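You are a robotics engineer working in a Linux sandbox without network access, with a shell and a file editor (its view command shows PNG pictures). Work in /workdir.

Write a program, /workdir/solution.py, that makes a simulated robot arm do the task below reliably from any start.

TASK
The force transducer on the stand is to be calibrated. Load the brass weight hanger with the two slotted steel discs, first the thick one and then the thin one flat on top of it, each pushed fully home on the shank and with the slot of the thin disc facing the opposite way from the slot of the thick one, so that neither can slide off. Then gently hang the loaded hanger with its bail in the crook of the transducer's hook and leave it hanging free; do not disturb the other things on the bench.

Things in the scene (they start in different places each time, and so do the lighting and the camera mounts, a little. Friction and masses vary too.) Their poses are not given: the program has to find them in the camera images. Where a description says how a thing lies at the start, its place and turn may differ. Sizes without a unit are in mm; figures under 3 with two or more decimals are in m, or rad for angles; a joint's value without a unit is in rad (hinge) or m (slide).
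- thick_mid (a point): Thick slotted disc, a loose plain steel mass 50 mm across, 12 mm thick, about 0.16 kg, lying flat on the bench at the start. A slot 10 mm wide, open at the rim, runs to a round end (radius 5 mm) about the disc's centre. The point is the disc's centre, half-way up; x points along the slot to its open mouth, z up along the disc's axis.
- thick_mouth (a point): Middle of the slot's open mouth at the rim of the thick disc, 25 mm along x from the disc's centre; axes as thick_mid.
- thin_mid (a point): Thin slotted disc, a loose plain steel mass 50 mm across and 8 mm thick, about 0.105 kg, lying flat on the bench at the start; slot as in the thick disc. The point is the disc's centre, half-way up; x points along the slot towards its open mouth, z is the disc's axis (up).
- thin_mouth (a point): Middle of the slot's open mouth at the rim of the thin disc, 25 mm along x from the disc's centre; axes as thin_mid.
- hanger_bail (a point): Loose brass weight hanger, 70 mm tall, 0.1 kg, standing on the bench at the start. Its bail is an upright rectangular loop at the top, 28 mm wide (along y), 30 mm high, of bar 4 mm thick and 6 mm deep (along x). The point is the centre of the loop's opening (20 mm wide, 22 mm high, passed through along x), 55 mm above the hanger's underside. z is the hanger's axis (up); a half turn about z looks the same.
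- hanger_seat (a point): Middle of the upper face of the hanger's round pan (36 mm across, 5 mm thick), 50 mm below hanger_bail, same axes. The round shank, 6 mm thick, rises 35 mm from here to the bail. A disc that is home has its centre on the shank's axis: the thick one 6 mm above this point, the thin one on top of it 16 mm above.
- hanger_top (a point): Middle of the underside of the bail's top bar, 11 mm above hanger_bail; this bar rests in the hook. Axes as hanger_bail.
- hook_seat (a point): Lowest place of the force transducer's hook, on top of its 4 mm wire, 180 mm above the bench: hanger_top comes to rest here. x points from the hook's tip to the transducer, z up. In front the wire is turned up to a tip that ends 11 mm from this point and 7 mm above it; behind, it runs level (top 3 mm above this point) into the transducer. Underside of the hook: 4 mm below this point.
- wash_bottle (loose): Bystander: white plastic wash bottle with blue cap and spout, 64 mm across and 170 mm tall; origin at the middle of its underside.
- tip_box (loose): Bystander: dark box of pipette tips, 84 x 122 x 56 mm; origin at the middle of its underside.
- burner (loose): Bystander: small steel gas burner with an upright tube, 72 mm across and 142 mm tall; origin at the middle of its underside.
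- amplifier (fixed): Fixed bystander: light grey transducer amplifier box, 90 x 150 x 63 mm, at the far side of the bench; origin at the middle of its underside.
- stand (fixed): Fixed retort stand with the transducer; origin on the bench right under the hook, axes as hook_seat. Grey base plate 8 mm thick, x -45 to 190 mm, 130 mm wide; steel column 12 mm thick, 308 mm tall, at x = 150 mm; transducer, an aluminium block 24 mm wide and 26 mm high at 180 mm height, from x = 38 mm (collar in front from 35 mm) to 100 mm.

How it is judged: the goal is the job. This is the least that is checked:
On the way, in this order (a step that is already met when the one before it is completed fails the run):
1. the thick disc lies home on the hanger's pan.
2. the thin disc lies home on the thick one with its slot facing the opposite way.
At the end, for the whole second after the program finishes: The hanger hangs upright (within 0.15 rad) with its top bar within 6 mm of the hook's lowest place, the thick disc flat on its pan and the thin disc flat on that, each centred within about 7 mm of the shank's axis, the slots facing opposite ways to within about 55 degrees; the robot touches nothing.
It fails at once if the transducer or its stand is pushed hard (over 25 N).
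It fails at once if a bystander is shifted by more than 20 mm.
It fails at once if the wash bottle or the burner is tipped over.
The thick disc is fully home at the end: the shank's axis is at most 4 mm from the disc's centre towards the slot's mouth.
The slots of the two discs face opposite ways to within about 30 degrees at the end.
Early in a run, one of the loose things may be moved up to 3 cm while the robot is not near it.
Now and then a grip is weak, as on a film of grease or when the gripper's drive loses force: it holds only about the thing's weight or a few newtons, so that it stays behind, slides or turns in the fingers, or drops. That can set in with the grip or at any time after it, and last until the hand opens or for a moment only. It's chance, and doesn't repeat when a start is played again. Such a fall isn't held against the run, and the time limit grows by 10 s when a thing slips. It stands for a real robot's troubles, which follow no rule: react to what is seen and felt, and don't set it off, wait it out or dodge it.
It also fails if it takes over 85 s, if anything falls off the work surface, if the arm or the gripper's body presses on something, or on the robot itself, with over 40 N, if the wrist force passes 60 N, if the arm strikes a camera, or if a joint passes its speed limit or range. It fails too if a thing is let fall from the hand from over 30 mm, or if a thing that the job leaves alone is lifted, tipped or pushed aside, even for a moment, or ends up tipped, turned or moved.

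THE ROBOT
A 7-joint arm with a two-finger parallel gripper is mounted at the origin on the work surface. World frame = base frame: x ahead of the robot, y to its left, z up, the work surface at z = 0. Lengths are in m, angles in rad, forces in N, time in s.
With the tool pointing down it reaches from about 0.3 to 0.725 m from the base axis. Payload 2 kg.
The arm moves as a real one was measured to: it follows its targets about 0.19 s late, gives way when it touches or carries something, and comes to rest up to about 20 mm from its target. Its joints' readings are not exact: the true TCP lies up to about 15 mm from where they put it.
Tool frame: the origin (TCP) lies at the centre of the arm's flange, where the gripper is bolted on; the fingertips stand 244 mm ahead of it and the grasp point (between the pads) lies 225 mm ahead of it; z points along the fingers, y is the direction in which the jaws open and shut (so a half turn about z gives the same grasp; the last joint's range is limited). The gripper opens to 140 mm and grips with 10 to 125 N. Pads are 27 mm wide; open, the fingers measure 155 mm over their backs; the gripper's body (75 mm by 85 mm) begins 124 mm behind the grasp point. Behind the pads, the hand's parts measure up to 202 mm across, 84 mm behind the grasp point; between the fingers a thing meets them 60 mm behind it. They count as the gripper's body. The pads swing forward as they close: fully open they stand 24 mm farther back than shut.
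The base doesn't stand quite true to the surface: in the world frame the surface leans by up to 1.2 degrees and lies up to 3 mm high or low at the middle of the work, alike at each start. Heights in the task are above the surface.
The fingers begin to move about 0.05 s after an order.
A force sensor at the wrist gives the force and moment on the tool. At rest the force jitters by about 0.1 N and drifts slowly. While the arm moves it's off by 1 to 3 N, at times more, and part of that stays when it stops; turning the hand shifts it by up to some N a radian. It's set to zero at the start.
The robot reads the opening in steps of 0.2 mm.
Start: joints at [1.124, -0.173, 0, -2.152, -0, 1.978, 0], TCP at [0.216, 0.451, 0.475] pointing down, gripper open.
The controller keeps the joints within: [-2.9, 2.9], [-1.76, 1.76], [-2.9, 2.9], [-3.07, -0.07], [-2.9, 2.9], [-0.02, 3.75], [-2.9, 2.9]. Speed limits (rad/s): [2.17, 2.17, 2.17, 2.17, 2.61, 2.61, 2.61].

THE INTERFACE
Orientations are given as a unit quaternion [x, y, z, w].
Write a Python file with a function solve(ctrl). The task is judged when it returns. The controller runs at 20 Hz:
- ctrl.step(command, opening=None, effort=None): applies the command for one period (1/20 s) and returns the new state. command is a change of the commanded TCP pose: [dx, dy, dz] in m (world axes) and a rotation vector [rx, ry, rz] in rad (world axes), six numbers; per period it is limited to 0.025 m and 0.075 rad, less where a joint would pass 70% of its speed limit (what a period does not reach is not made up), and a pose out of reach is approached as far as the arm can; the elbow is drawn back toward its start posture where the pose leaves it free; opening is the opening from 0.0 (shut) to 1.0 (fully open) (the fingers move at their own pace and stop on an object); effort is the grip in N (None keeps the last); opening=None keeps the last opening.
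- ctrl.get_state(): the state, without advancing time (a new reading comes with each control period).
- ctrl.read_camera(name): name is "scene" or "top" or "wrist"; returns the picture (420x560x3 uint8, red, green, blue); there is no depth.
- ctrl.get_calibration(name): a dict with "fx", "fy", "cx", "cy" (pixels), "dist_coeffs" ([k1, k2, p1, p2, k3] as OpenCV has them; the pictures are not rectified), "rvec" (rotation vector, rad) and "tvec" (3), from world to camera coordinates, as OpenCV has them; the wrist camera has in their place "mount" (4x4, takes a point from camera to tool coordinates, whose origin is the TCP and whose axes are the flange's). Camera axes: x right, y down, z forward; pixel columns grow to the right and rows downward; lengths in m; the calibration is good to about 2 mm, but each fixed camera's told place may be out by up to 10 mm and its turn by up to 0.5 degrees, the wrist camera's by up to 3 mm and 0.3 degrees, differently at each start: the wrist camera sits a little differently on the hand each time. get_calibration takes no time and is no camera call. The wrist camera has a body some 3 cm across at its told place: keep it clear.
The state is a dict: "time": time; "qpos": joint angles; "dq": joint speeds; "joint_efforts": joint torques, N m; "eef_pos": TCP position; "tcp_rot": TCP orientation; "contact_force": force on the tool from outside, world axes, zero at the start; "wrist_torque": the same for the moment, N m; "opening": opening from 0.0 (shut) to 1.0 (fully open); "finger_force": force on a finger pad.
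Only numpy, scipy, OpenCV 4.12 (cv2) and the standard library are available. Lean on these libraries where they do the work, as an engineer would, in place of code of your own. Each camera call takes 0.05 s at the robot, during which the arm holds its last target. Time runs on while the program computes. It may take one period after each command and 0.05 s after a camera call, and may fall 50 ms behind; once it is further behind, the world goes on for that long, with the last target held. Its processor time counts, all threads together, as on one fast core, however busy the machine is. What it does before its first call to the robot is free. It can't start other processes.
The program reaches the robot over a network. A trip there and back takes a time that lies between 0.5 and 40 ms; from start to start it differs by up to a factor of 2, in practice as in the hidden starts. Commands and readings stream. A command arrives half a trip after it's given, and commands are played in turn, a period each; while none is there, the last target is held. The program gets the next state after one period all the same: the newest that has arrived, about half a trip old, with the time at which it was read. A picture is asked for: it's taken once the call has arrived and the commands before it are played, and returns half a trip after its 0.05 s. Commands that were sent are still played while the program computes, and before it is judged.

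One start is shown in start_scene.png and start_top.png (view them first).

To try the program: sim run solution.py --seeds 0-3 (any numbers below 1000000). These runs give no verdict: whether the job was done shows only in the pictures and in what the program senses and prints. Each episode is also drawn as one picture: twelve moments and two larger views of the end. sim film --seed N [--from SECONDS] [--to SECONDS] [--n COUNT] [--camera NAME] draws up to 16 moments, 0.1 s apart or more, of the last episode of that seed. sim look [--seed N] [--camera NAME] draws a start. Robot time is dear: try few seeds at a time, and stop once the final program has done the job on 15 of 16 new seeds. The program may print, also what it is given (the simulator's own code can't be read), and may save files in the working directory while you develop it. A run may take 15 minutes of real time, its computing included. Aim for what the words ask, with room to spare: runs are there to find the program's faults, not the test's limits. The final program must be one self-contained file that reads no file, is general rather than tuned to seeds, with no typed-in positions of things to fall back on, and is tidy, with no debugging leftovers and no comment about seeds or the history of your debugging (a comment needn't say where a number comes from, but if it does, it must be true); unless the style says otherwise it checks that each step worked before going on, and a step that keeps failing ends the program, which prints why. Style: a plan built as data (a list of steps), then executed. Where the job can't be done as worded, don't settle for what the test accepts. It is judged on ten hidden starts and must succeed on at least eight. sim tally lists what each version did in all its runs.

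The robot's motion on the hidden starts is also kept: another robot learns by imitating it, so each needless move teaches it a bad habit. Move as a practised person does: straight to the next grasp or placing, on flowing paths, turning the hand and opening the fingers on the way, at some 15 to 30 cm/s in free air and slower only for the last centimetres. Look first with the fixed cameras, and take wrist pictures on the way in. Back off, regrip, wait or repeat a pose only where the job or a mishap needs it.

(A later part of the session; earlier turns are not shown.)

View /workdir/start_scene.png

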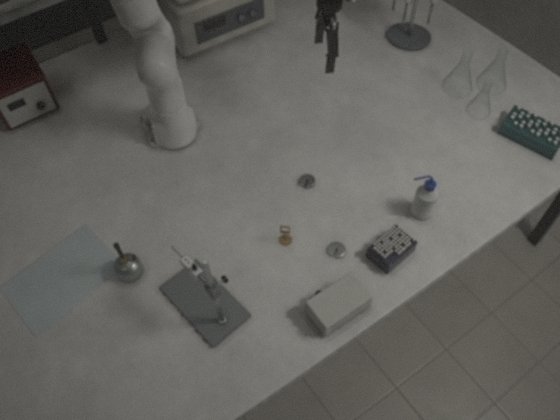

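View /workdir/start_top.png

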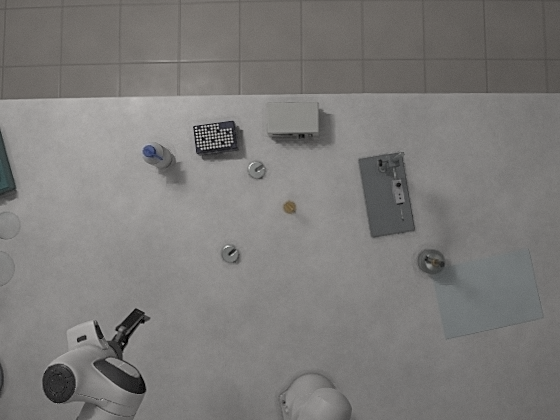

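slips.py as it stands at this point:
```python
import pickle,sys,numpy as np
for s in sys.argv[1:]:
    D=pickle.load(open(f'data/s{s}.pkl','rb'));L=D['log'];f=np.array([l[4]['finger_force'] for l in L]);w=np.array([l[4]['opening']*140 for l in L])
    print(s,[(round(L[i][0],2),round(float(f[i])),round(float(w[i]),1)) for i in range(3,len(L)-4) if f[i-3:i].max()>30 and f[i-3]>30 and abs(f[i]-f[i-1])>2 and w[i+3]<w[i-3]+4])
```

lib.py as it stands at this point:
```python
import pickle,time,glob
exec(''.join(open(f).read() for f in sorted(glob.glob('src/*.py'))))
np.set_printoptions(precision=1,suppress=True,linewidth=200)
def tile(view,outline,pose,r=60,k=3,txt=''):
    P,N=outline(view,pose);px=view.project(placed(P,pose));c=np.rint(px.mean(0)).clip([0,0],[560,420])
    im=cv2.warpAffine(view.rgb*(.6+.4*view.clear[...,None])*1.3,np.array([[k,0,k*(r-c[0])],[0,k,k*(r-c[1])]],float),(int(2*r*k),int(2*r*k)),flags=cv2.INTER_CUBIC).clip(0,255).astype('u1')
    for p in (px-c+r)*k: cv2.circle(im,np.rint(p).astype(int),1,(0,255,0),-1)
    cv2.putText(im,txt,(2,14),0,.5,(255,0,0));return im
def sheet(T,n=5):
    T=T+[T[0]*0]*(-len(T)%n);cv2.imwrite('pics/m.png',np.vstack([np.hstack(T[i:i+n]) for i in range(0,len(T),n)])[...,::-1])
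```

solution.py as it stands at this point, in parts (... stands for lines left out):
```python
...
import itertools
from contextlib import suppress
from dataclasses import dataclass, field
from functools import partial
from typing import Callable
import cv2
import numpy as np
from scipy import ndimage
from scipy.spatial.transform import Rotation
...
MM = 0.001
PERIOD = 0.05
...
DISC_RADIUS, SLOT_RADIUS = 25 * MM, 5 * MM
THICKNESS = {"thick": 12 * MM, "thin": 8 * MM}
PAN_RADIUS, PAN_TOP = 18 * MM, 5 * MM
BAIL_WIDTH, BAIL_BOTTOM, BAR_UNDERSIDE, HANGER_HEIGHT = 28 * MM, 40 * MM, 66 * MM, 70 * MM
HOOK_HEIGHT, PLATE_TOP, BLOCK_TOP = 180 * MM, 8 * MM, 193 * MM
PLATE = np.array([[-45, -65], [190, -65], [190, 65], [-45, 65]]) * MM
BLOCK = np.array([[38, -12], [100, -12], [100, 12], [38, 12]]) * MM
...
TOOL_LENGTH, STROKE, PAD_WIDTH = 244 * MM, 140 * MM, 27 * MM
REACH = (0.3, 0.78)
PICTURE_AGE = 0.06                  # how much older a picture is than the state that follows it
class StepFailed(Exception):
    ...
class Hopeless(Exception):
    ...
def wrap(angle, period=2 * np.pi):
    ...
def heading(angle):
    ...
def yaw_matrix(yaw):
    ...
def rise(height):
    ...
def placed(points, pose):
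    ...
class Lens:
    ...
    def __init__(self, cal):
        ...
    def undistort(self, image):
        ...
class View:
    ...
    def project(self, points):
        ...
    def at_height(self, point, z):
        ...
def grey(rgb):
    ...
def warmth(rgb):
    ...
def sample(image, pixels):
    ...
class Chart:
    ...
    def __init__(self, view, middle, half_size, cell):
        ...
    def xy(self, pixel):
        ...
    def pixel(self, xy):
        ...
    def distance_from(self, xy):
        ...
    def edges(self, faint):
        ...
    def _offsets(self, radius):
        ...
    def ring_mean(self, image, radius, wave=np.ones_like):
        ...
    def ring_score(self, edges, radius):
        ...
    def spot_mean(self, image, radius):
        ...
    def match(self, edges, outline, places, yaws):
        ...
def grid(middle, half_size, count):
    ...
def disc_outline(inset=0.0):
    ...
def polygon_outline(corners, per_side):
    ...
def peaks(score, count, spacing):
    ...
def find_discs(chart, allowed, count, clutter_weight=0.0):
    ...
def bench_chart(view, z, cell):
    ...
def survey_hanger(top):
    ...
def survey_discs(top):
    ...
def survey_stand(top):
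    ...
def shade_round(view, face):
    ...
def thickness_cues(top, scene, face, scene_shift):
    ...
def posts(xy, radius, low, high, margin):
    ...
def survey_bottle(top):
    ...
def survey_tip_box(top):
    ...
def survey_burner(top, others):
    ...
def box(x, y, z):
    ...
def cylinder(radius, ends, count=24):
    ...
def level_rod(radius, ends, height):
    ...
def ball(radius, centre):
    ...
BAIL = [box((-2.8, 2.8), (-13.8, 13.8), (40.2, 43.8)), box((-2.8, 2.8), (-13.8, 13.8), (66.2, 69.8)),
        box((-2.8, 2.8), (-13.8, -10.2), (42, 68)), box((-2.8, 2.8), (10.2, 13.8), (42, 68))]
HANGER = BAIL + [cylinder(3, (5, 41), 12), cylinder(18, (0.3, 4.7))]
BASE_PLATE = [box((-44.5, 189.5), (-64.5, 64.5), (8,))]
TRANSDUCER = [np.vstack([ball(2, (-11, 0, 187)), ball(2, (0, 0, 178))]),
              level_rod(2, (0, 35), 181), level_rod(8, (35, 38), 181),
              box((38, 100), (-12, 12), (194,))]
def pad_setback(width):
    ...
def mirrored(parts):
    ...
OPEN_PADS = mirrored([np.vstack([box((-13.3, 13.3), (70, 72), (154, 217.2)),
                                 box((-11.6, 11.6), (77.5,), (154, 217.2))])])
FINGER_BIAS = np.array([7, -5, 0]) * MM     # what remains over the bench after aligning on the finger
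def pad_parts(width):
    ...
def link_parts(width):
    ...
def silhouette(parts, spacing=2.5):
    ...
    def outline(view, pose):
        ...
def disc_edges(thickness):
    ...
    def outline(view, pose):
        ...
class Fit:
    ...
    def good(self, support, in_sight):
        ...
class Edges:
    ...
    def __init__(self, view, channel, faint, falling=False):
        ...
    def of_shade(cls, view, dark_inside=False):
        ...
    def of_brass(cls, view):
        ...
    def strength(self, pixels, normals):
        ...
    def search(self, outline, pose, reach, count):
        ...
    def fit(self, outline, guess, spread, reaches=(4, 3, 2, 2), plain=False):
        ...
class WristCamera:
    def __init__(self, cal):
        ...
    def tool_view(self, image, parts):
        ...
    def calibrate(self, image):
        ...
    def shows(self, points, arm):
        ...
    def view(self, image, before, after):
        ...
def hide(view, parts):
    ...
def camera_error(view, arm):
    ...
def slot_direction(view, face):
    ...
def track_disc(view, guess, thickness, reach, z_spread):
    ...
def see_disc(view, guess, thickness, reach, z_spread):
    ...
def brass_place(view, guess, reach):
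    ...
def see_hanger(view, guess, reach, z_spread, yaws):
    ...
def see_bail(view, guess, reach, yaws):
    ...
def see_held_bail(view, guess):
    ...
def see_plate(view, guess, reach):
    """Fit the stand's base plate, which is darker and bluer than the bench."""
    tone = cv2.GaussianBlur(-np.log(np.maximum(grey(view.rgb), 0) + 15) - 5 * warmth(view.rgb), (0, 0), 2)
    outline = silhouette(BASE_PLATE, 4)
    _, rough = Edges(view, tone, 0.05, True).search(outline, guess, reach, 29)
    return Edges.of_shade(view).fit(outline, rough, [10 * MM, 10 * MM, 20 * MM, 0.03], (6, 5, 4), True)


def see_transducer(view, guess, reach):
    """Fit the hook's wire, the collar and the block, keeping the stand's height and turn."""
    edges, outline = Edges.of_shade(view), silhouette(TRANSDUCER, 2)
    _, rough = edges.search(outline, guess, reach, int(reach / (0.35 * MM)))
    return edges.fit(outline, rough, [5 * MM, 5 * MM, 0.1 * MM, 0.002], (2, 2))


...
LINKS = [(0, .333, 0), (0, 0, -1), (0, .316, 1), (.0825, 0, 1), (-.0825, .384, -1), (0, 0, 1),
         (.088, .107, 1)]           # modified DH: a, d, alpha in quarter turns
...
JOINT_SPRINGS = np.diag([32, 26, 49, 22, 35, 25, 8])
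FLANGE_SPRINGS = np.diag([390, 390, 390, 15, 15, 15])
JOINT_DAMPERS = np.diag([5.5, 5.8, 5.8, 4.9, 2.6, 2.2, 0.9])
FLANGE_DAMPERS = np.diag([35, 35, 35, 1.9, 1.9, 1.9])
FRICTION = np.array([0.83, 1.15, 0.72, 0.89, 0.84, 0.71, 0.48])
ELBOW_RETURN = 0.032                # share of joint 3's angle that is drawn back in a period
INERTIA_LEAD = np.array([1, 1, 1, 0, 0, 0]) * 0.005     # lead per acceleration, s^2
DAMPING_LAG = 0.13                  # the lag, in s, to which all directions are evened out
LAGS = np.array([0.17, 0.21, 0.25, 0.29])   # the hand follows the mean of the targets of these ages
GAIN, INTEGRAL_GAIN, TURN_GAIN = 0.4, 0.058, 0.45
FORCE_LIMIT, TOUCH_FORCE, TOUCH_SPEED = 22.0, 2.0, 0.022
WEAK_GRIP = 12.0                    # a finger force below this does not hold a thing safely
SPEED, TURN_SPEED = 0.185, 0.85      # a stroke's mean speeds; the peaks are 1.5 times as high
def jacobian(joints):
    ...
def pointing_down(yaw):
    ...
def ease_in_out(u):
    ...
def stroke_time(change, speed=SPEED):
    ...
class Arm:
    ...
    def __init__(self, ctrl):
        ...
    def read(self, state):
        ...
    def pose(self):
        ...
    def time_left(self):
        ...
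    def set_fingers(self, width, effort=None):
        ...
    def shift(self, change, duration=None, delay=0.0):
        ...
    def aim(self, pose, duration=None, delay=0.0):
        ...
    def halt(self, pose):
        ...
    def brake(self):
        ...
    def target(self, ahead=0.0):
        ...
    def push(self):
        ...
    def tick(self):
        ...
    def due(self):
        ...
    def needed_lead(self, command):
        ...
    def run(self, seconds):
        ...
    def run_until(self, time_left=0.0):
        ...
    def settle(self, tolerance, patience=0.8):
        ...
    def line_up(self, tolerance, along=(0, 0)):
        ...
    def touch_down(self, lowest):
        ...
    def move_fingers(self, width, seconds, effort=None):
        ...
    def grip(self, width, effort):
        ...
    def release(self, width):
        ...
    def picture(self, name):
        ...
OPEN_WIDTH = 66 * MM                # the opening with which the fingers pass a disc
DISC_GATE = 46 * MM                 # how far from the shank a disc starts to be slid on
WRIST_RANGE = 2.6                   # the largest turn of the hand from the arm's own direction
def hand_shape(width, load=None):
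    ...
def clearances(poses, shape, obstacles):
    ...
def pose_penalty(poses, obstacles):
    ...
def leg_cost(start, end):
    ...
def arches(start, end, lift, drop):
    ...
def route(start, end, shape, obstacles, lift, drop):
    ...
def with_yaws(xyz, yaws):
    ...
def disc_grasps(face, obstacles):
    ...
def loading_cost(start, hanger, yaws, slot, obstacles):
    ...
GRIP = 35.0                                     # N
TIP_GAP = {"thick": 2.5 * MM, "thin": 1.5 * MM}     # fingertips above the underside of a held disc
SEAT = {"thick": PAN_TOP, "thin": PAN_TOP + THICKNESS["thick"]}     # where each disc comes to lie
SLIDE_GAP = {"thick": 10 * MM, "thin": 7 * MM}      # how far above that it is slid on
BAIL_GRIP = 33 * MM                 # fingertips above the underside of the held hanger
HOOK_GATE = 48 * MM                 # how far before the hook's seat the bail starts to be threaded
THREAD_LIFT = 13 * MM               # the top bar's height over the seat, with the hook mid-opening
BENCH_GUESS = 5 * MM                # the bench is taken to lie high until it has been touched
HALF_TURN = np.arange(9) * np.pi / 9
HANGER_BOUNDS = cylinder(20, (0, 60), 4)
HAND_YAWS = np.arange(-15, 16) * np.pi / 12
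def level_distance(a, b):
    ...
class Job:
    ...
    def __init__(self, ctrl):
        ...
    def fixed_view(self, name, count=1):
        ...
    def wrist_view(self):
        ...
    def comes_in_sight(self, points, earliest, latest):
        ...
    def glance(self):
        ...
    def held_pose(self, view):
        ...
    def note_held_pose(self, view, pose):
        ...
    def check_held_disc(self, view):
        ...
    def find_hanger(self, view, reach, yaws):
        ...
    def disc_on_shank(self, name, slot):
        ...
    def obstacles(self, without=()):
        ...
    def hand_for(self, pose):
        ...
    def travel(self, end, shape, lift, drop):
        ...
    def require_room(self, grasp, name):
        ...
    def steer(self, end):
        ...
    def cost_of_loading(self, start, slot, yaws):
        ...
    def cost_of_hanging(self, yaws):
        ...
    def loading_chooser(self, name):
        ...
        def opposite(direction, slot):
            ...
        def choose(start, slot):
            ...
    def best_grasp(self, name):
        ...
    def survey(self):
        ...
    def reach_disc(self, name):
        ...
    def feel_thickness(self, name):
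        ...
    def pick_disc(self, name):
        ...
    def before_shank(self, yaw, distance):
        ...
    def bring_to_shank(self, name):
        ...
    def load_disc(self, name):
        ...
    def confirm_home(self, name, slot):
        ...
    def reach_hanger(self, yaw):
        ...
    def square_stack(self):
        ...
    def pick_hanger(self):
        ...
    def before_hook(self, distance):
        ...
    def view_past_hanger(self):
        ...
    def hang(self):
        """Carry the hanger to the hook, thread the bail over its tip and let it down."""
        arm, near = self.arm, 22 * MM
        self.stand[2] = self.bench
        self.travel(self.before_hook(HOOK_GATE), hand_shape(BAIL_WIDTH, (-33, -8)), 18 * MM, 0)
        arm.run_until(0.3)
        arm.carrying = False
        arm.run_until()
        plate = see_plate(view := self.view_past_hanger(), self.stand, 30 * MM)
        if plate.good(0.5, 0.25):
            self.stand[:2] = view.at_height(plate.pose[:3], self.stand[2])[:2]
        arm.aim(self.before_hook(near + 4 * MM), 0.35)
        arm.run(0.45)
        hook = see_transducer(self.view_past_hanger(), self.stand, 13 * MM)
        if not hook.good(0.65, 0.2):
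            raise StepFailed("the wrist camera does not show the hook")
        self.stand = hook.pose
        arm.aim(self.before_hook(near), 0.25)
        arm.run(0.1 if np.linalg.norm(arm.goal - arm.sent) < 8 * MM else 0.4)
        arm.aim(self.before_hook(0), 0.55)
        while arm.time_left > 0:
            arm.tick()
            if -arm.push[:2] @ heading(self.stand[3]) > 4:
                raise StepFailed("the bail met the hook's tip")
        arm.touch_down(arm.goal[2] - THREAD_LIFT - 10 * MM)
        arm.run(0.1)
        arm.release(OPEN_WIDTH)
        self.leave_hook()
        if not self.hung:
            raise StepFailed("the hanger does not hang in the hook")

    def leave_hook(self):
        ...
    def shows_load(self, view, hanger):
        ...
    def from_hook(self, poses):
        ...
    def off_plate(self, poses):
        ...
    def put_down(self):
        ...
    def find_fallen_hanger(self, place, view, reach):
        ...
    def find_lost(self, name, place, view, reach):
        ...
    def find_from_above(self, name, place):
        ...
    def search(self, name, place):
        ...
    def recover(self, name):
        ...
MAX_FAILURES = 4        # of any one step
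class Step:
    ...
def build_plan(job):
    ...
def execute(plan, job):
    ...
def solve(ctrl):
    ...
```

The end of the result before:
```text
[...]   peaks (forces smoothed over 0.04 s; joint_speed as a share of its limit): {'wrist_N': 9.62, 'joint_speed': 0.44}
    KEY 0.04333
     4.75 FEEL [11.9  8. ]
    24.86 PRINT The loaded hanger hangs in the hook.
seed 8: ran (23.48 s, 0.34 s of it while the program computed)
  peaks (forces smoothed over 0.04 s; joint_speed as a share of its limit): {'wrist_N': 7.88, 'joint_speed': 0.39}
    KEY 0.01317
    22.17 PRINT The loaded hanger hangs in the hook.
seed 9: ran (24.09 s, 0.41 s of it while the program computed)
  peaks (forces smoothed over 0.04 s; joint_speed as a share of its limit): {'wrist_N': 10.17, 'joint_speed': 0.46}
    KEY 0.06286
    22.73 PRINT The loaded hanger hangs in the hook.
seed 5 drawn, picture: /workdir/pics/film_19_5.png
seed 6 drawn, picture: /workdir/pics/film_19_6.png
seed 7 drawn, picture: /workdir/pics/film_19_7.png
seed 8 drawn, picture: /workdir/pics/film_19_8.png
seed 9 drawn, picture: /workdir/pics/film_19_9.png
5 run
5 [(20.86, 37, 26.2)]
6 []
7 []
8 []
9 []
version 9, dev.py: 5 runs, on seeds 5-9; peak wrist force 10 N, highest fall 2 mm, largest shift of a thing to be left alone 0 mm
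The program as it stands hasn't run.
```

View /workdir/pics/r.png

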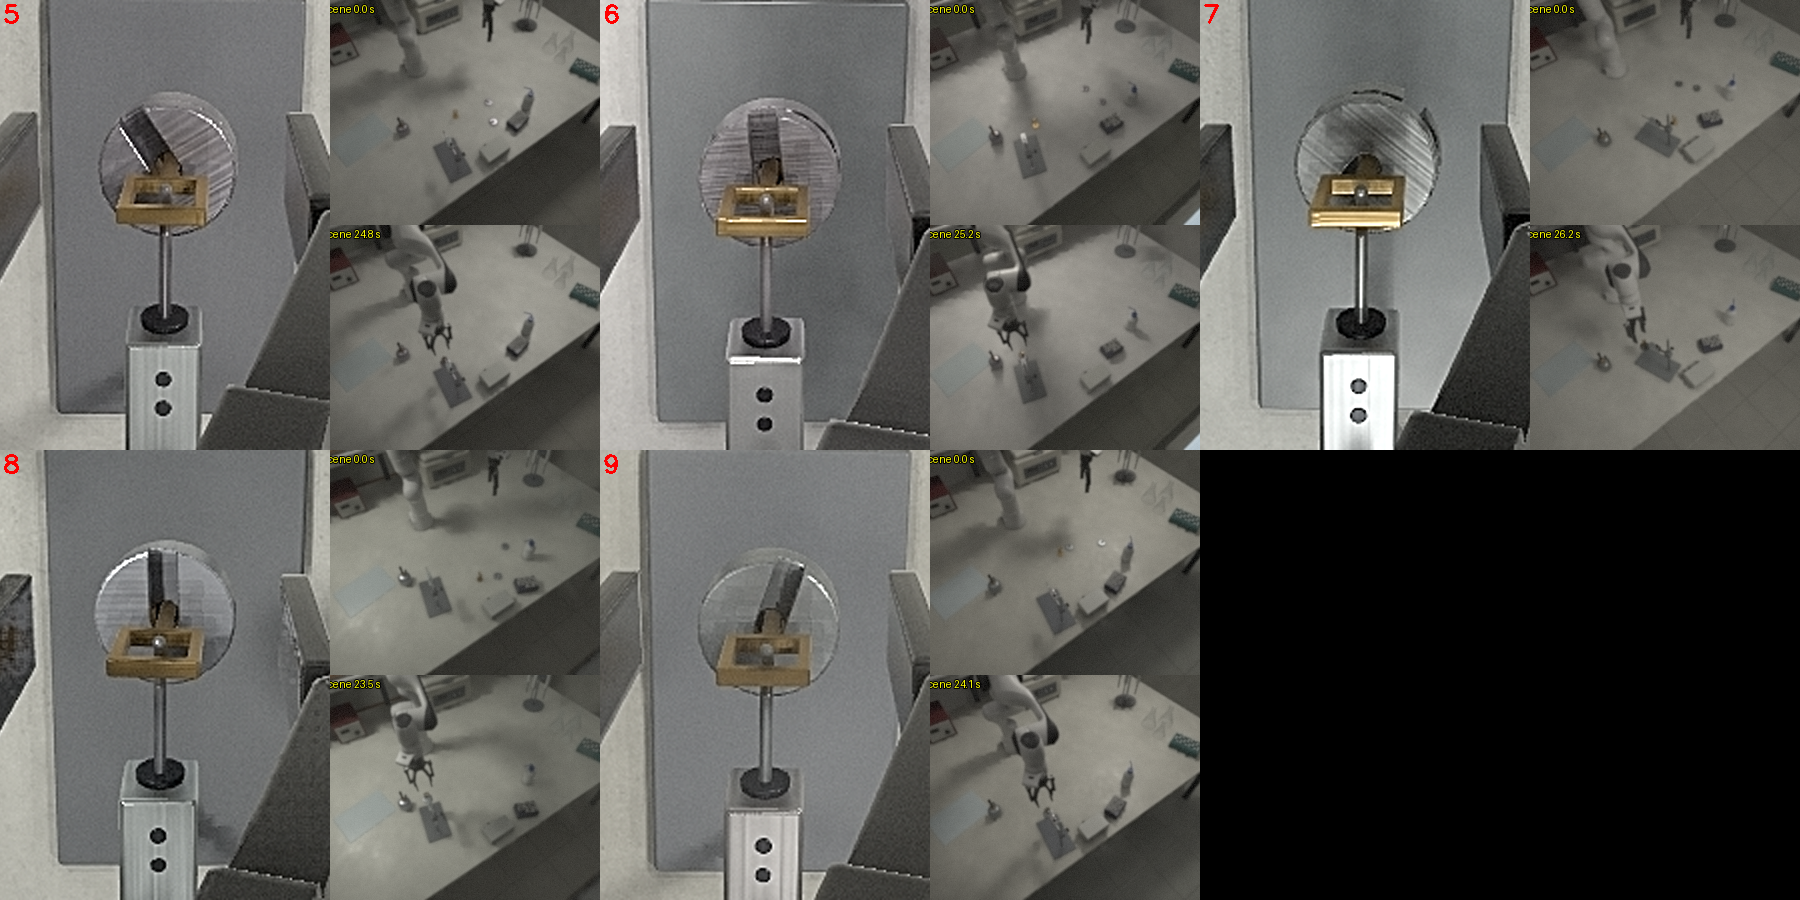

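```bash
cd /workdir; cat > stats.py <<'E'
from lib import *
import sys
rows=[]
for s in sys.argv[1:]:
    D=pickle.load(open(f'data/s{s}.pkl','rb'));L=D['log'];t=np.array([l[0] for l in L]);P=np.array([l[2] for l in L])
    sup={}
    for f in D['fits'][1:]: sup[f[0][4:]]=min(sup.get(f[0][4:],1),round(float(f[4]),2))
    tr=[f for f in D['fits'] if f[0]=='see_transducer']
    print(s,'touch',np.array([x[1][2] for x in D['touch']])*1e3,sup,(tr[-1][3]-tr[-1][2][0])[:2]*1e3 if tr else '');print('    ',[x[15:] for x in D['txt'] if 'SHANK' in x],'end',(D['fits'][-1][3]-D['fits'][-2][3])[:2]*1e3,'%.2f'%D['fits'][-1][4],(D['fits'][-2][3]-tr[-1][3])[:2]*1e3 if tr else '')
    im=np.full((300,1800,3),255,'u1');v=np.linalg.norm(np.diff(P[:,:3],axis=0),axis=1)/np.diff(t);w=abs(np.diff(P[:,3]))/np.diff(t)
    for y in(0,.1,.2,.3):cv2.line(im,(0,int(290-y*750)),(1450,int(290-y*750)),(210,210,210))
    for y,c in((v,(0,0,0)),(P[1:,2],(255,0,0)),(w*.1,(0,160,0))):cv2.polylines(im,[np.c_[t[1:]*55,290-y*750].astype('i4')],False,c,1,cv2.LINE_AA)
    for p in D['pics']:cv2.circle(im,(int(p[3]['time']*55),295),3,(0,0,255),-1)
    cv2.polylines(im,[np.c_[1660-P[:,1]*430,350-P[:,0]*430].astype('i4')],False,(0,0,0),1,cv2.LINE_AA);cv2.putText(im,s,(3,22),0,.8,(0,0,255),2);rows.append(im)
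cv2.imwrite('pics/m.png',np.vstack(rows))
E
python3 stats.py 5 6 7 8 9
```

View /workdir/pics/m.png

```text
5 touch [  3.5  13.1   3.8  24.9 159.9] {'k_disc': 0.92, 'hanger': 0.0, 'bail': 0.69, 'held_bail': 0.72, 'plate': 0.62, 'transducer': 0.84} [1.2 0.6]
     ['[ 1.7 -1.1] 34.0 deg', '[ 1.4 -1. ] 31.9 deg', '[0.1 0.9] -149.3 deg', '[-1.1  1.5] -149.6 deg'] end [ 1.  -0.5] 0.92 [ 0.7 -2. ]
6 touch [  4.4  15.    3.2  26.5 157.9] {'k_disc': 0.91, 'hanger': 0.96, 'bail': 0.82, 'held_bail': 0.92, 'plate': 0.98, 'transducer': 0.78} [-9.8 -6.6]
     ['[1.1 0.2] 4.7 deg', '[1.1 0.5] 4.4 deg', '[-1.7  0.3] -177.2 deg', '[-2.3  0.6] -177.2 deg'] end [ 0.  -0.9] 0.93 [ 0.5 -2.1]
7 touch [ 19.8   4.1  11.9   4.6  23.8 156.6] {'k_disc': 0.9, 'hanger': 0.93, 'bail': 0.76, 'held_bail': 0.99, 'plate': 0.8, 'transducer': 0.92} [-0.3  4.2]
     ['[1.4 0.1] 139.9 deg', '[1.2 0.7] 140.0 deg', '[-0.8 -0.8] -39.7 deg', '[ 0.5 -1.2] -39.5 deg'] end [-1.  -0.3] 0.98 [ 1.5 -2. ]
8 touch [  4.   12.3   3.5  24.5 160.2] {'k_disc': 0.88, 'hanger': 0.89, 'bail': 0.75, 'held_bail': 0.83, 'plate': 0.74, 'transducer': 0.97} [0.7 2.7]
     ['[-0.3 -2.1] 1.5 deg', '[-0.3 -1.3] 1.7 deg', '[1.7 1.4] 179.6 deg', '[2.  1.8] 179.2 deg'] end [-0.4  0.7] 0.97 [-0.6 -2.5]
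9 touch [  4.   12.9   4.5  25.1 156.7] {'k_disc': 0.85, 'hanger': 0.95, 'bail': 0.68, 'held_bail': 0.75, 'plate': 1, 'transducer': 0.92} [0.7 2.4]
     ['[ 1.8 -0.5] -19.7 deg', '[ 1.7 -0.4] -20.2 deg', '[-1.4  0.5] 162.1 deg', '[-1.1  0.5] 160.6 deg'] end [ 1.3 -1. ] 0.92 [ 0.4 -1.9]
```

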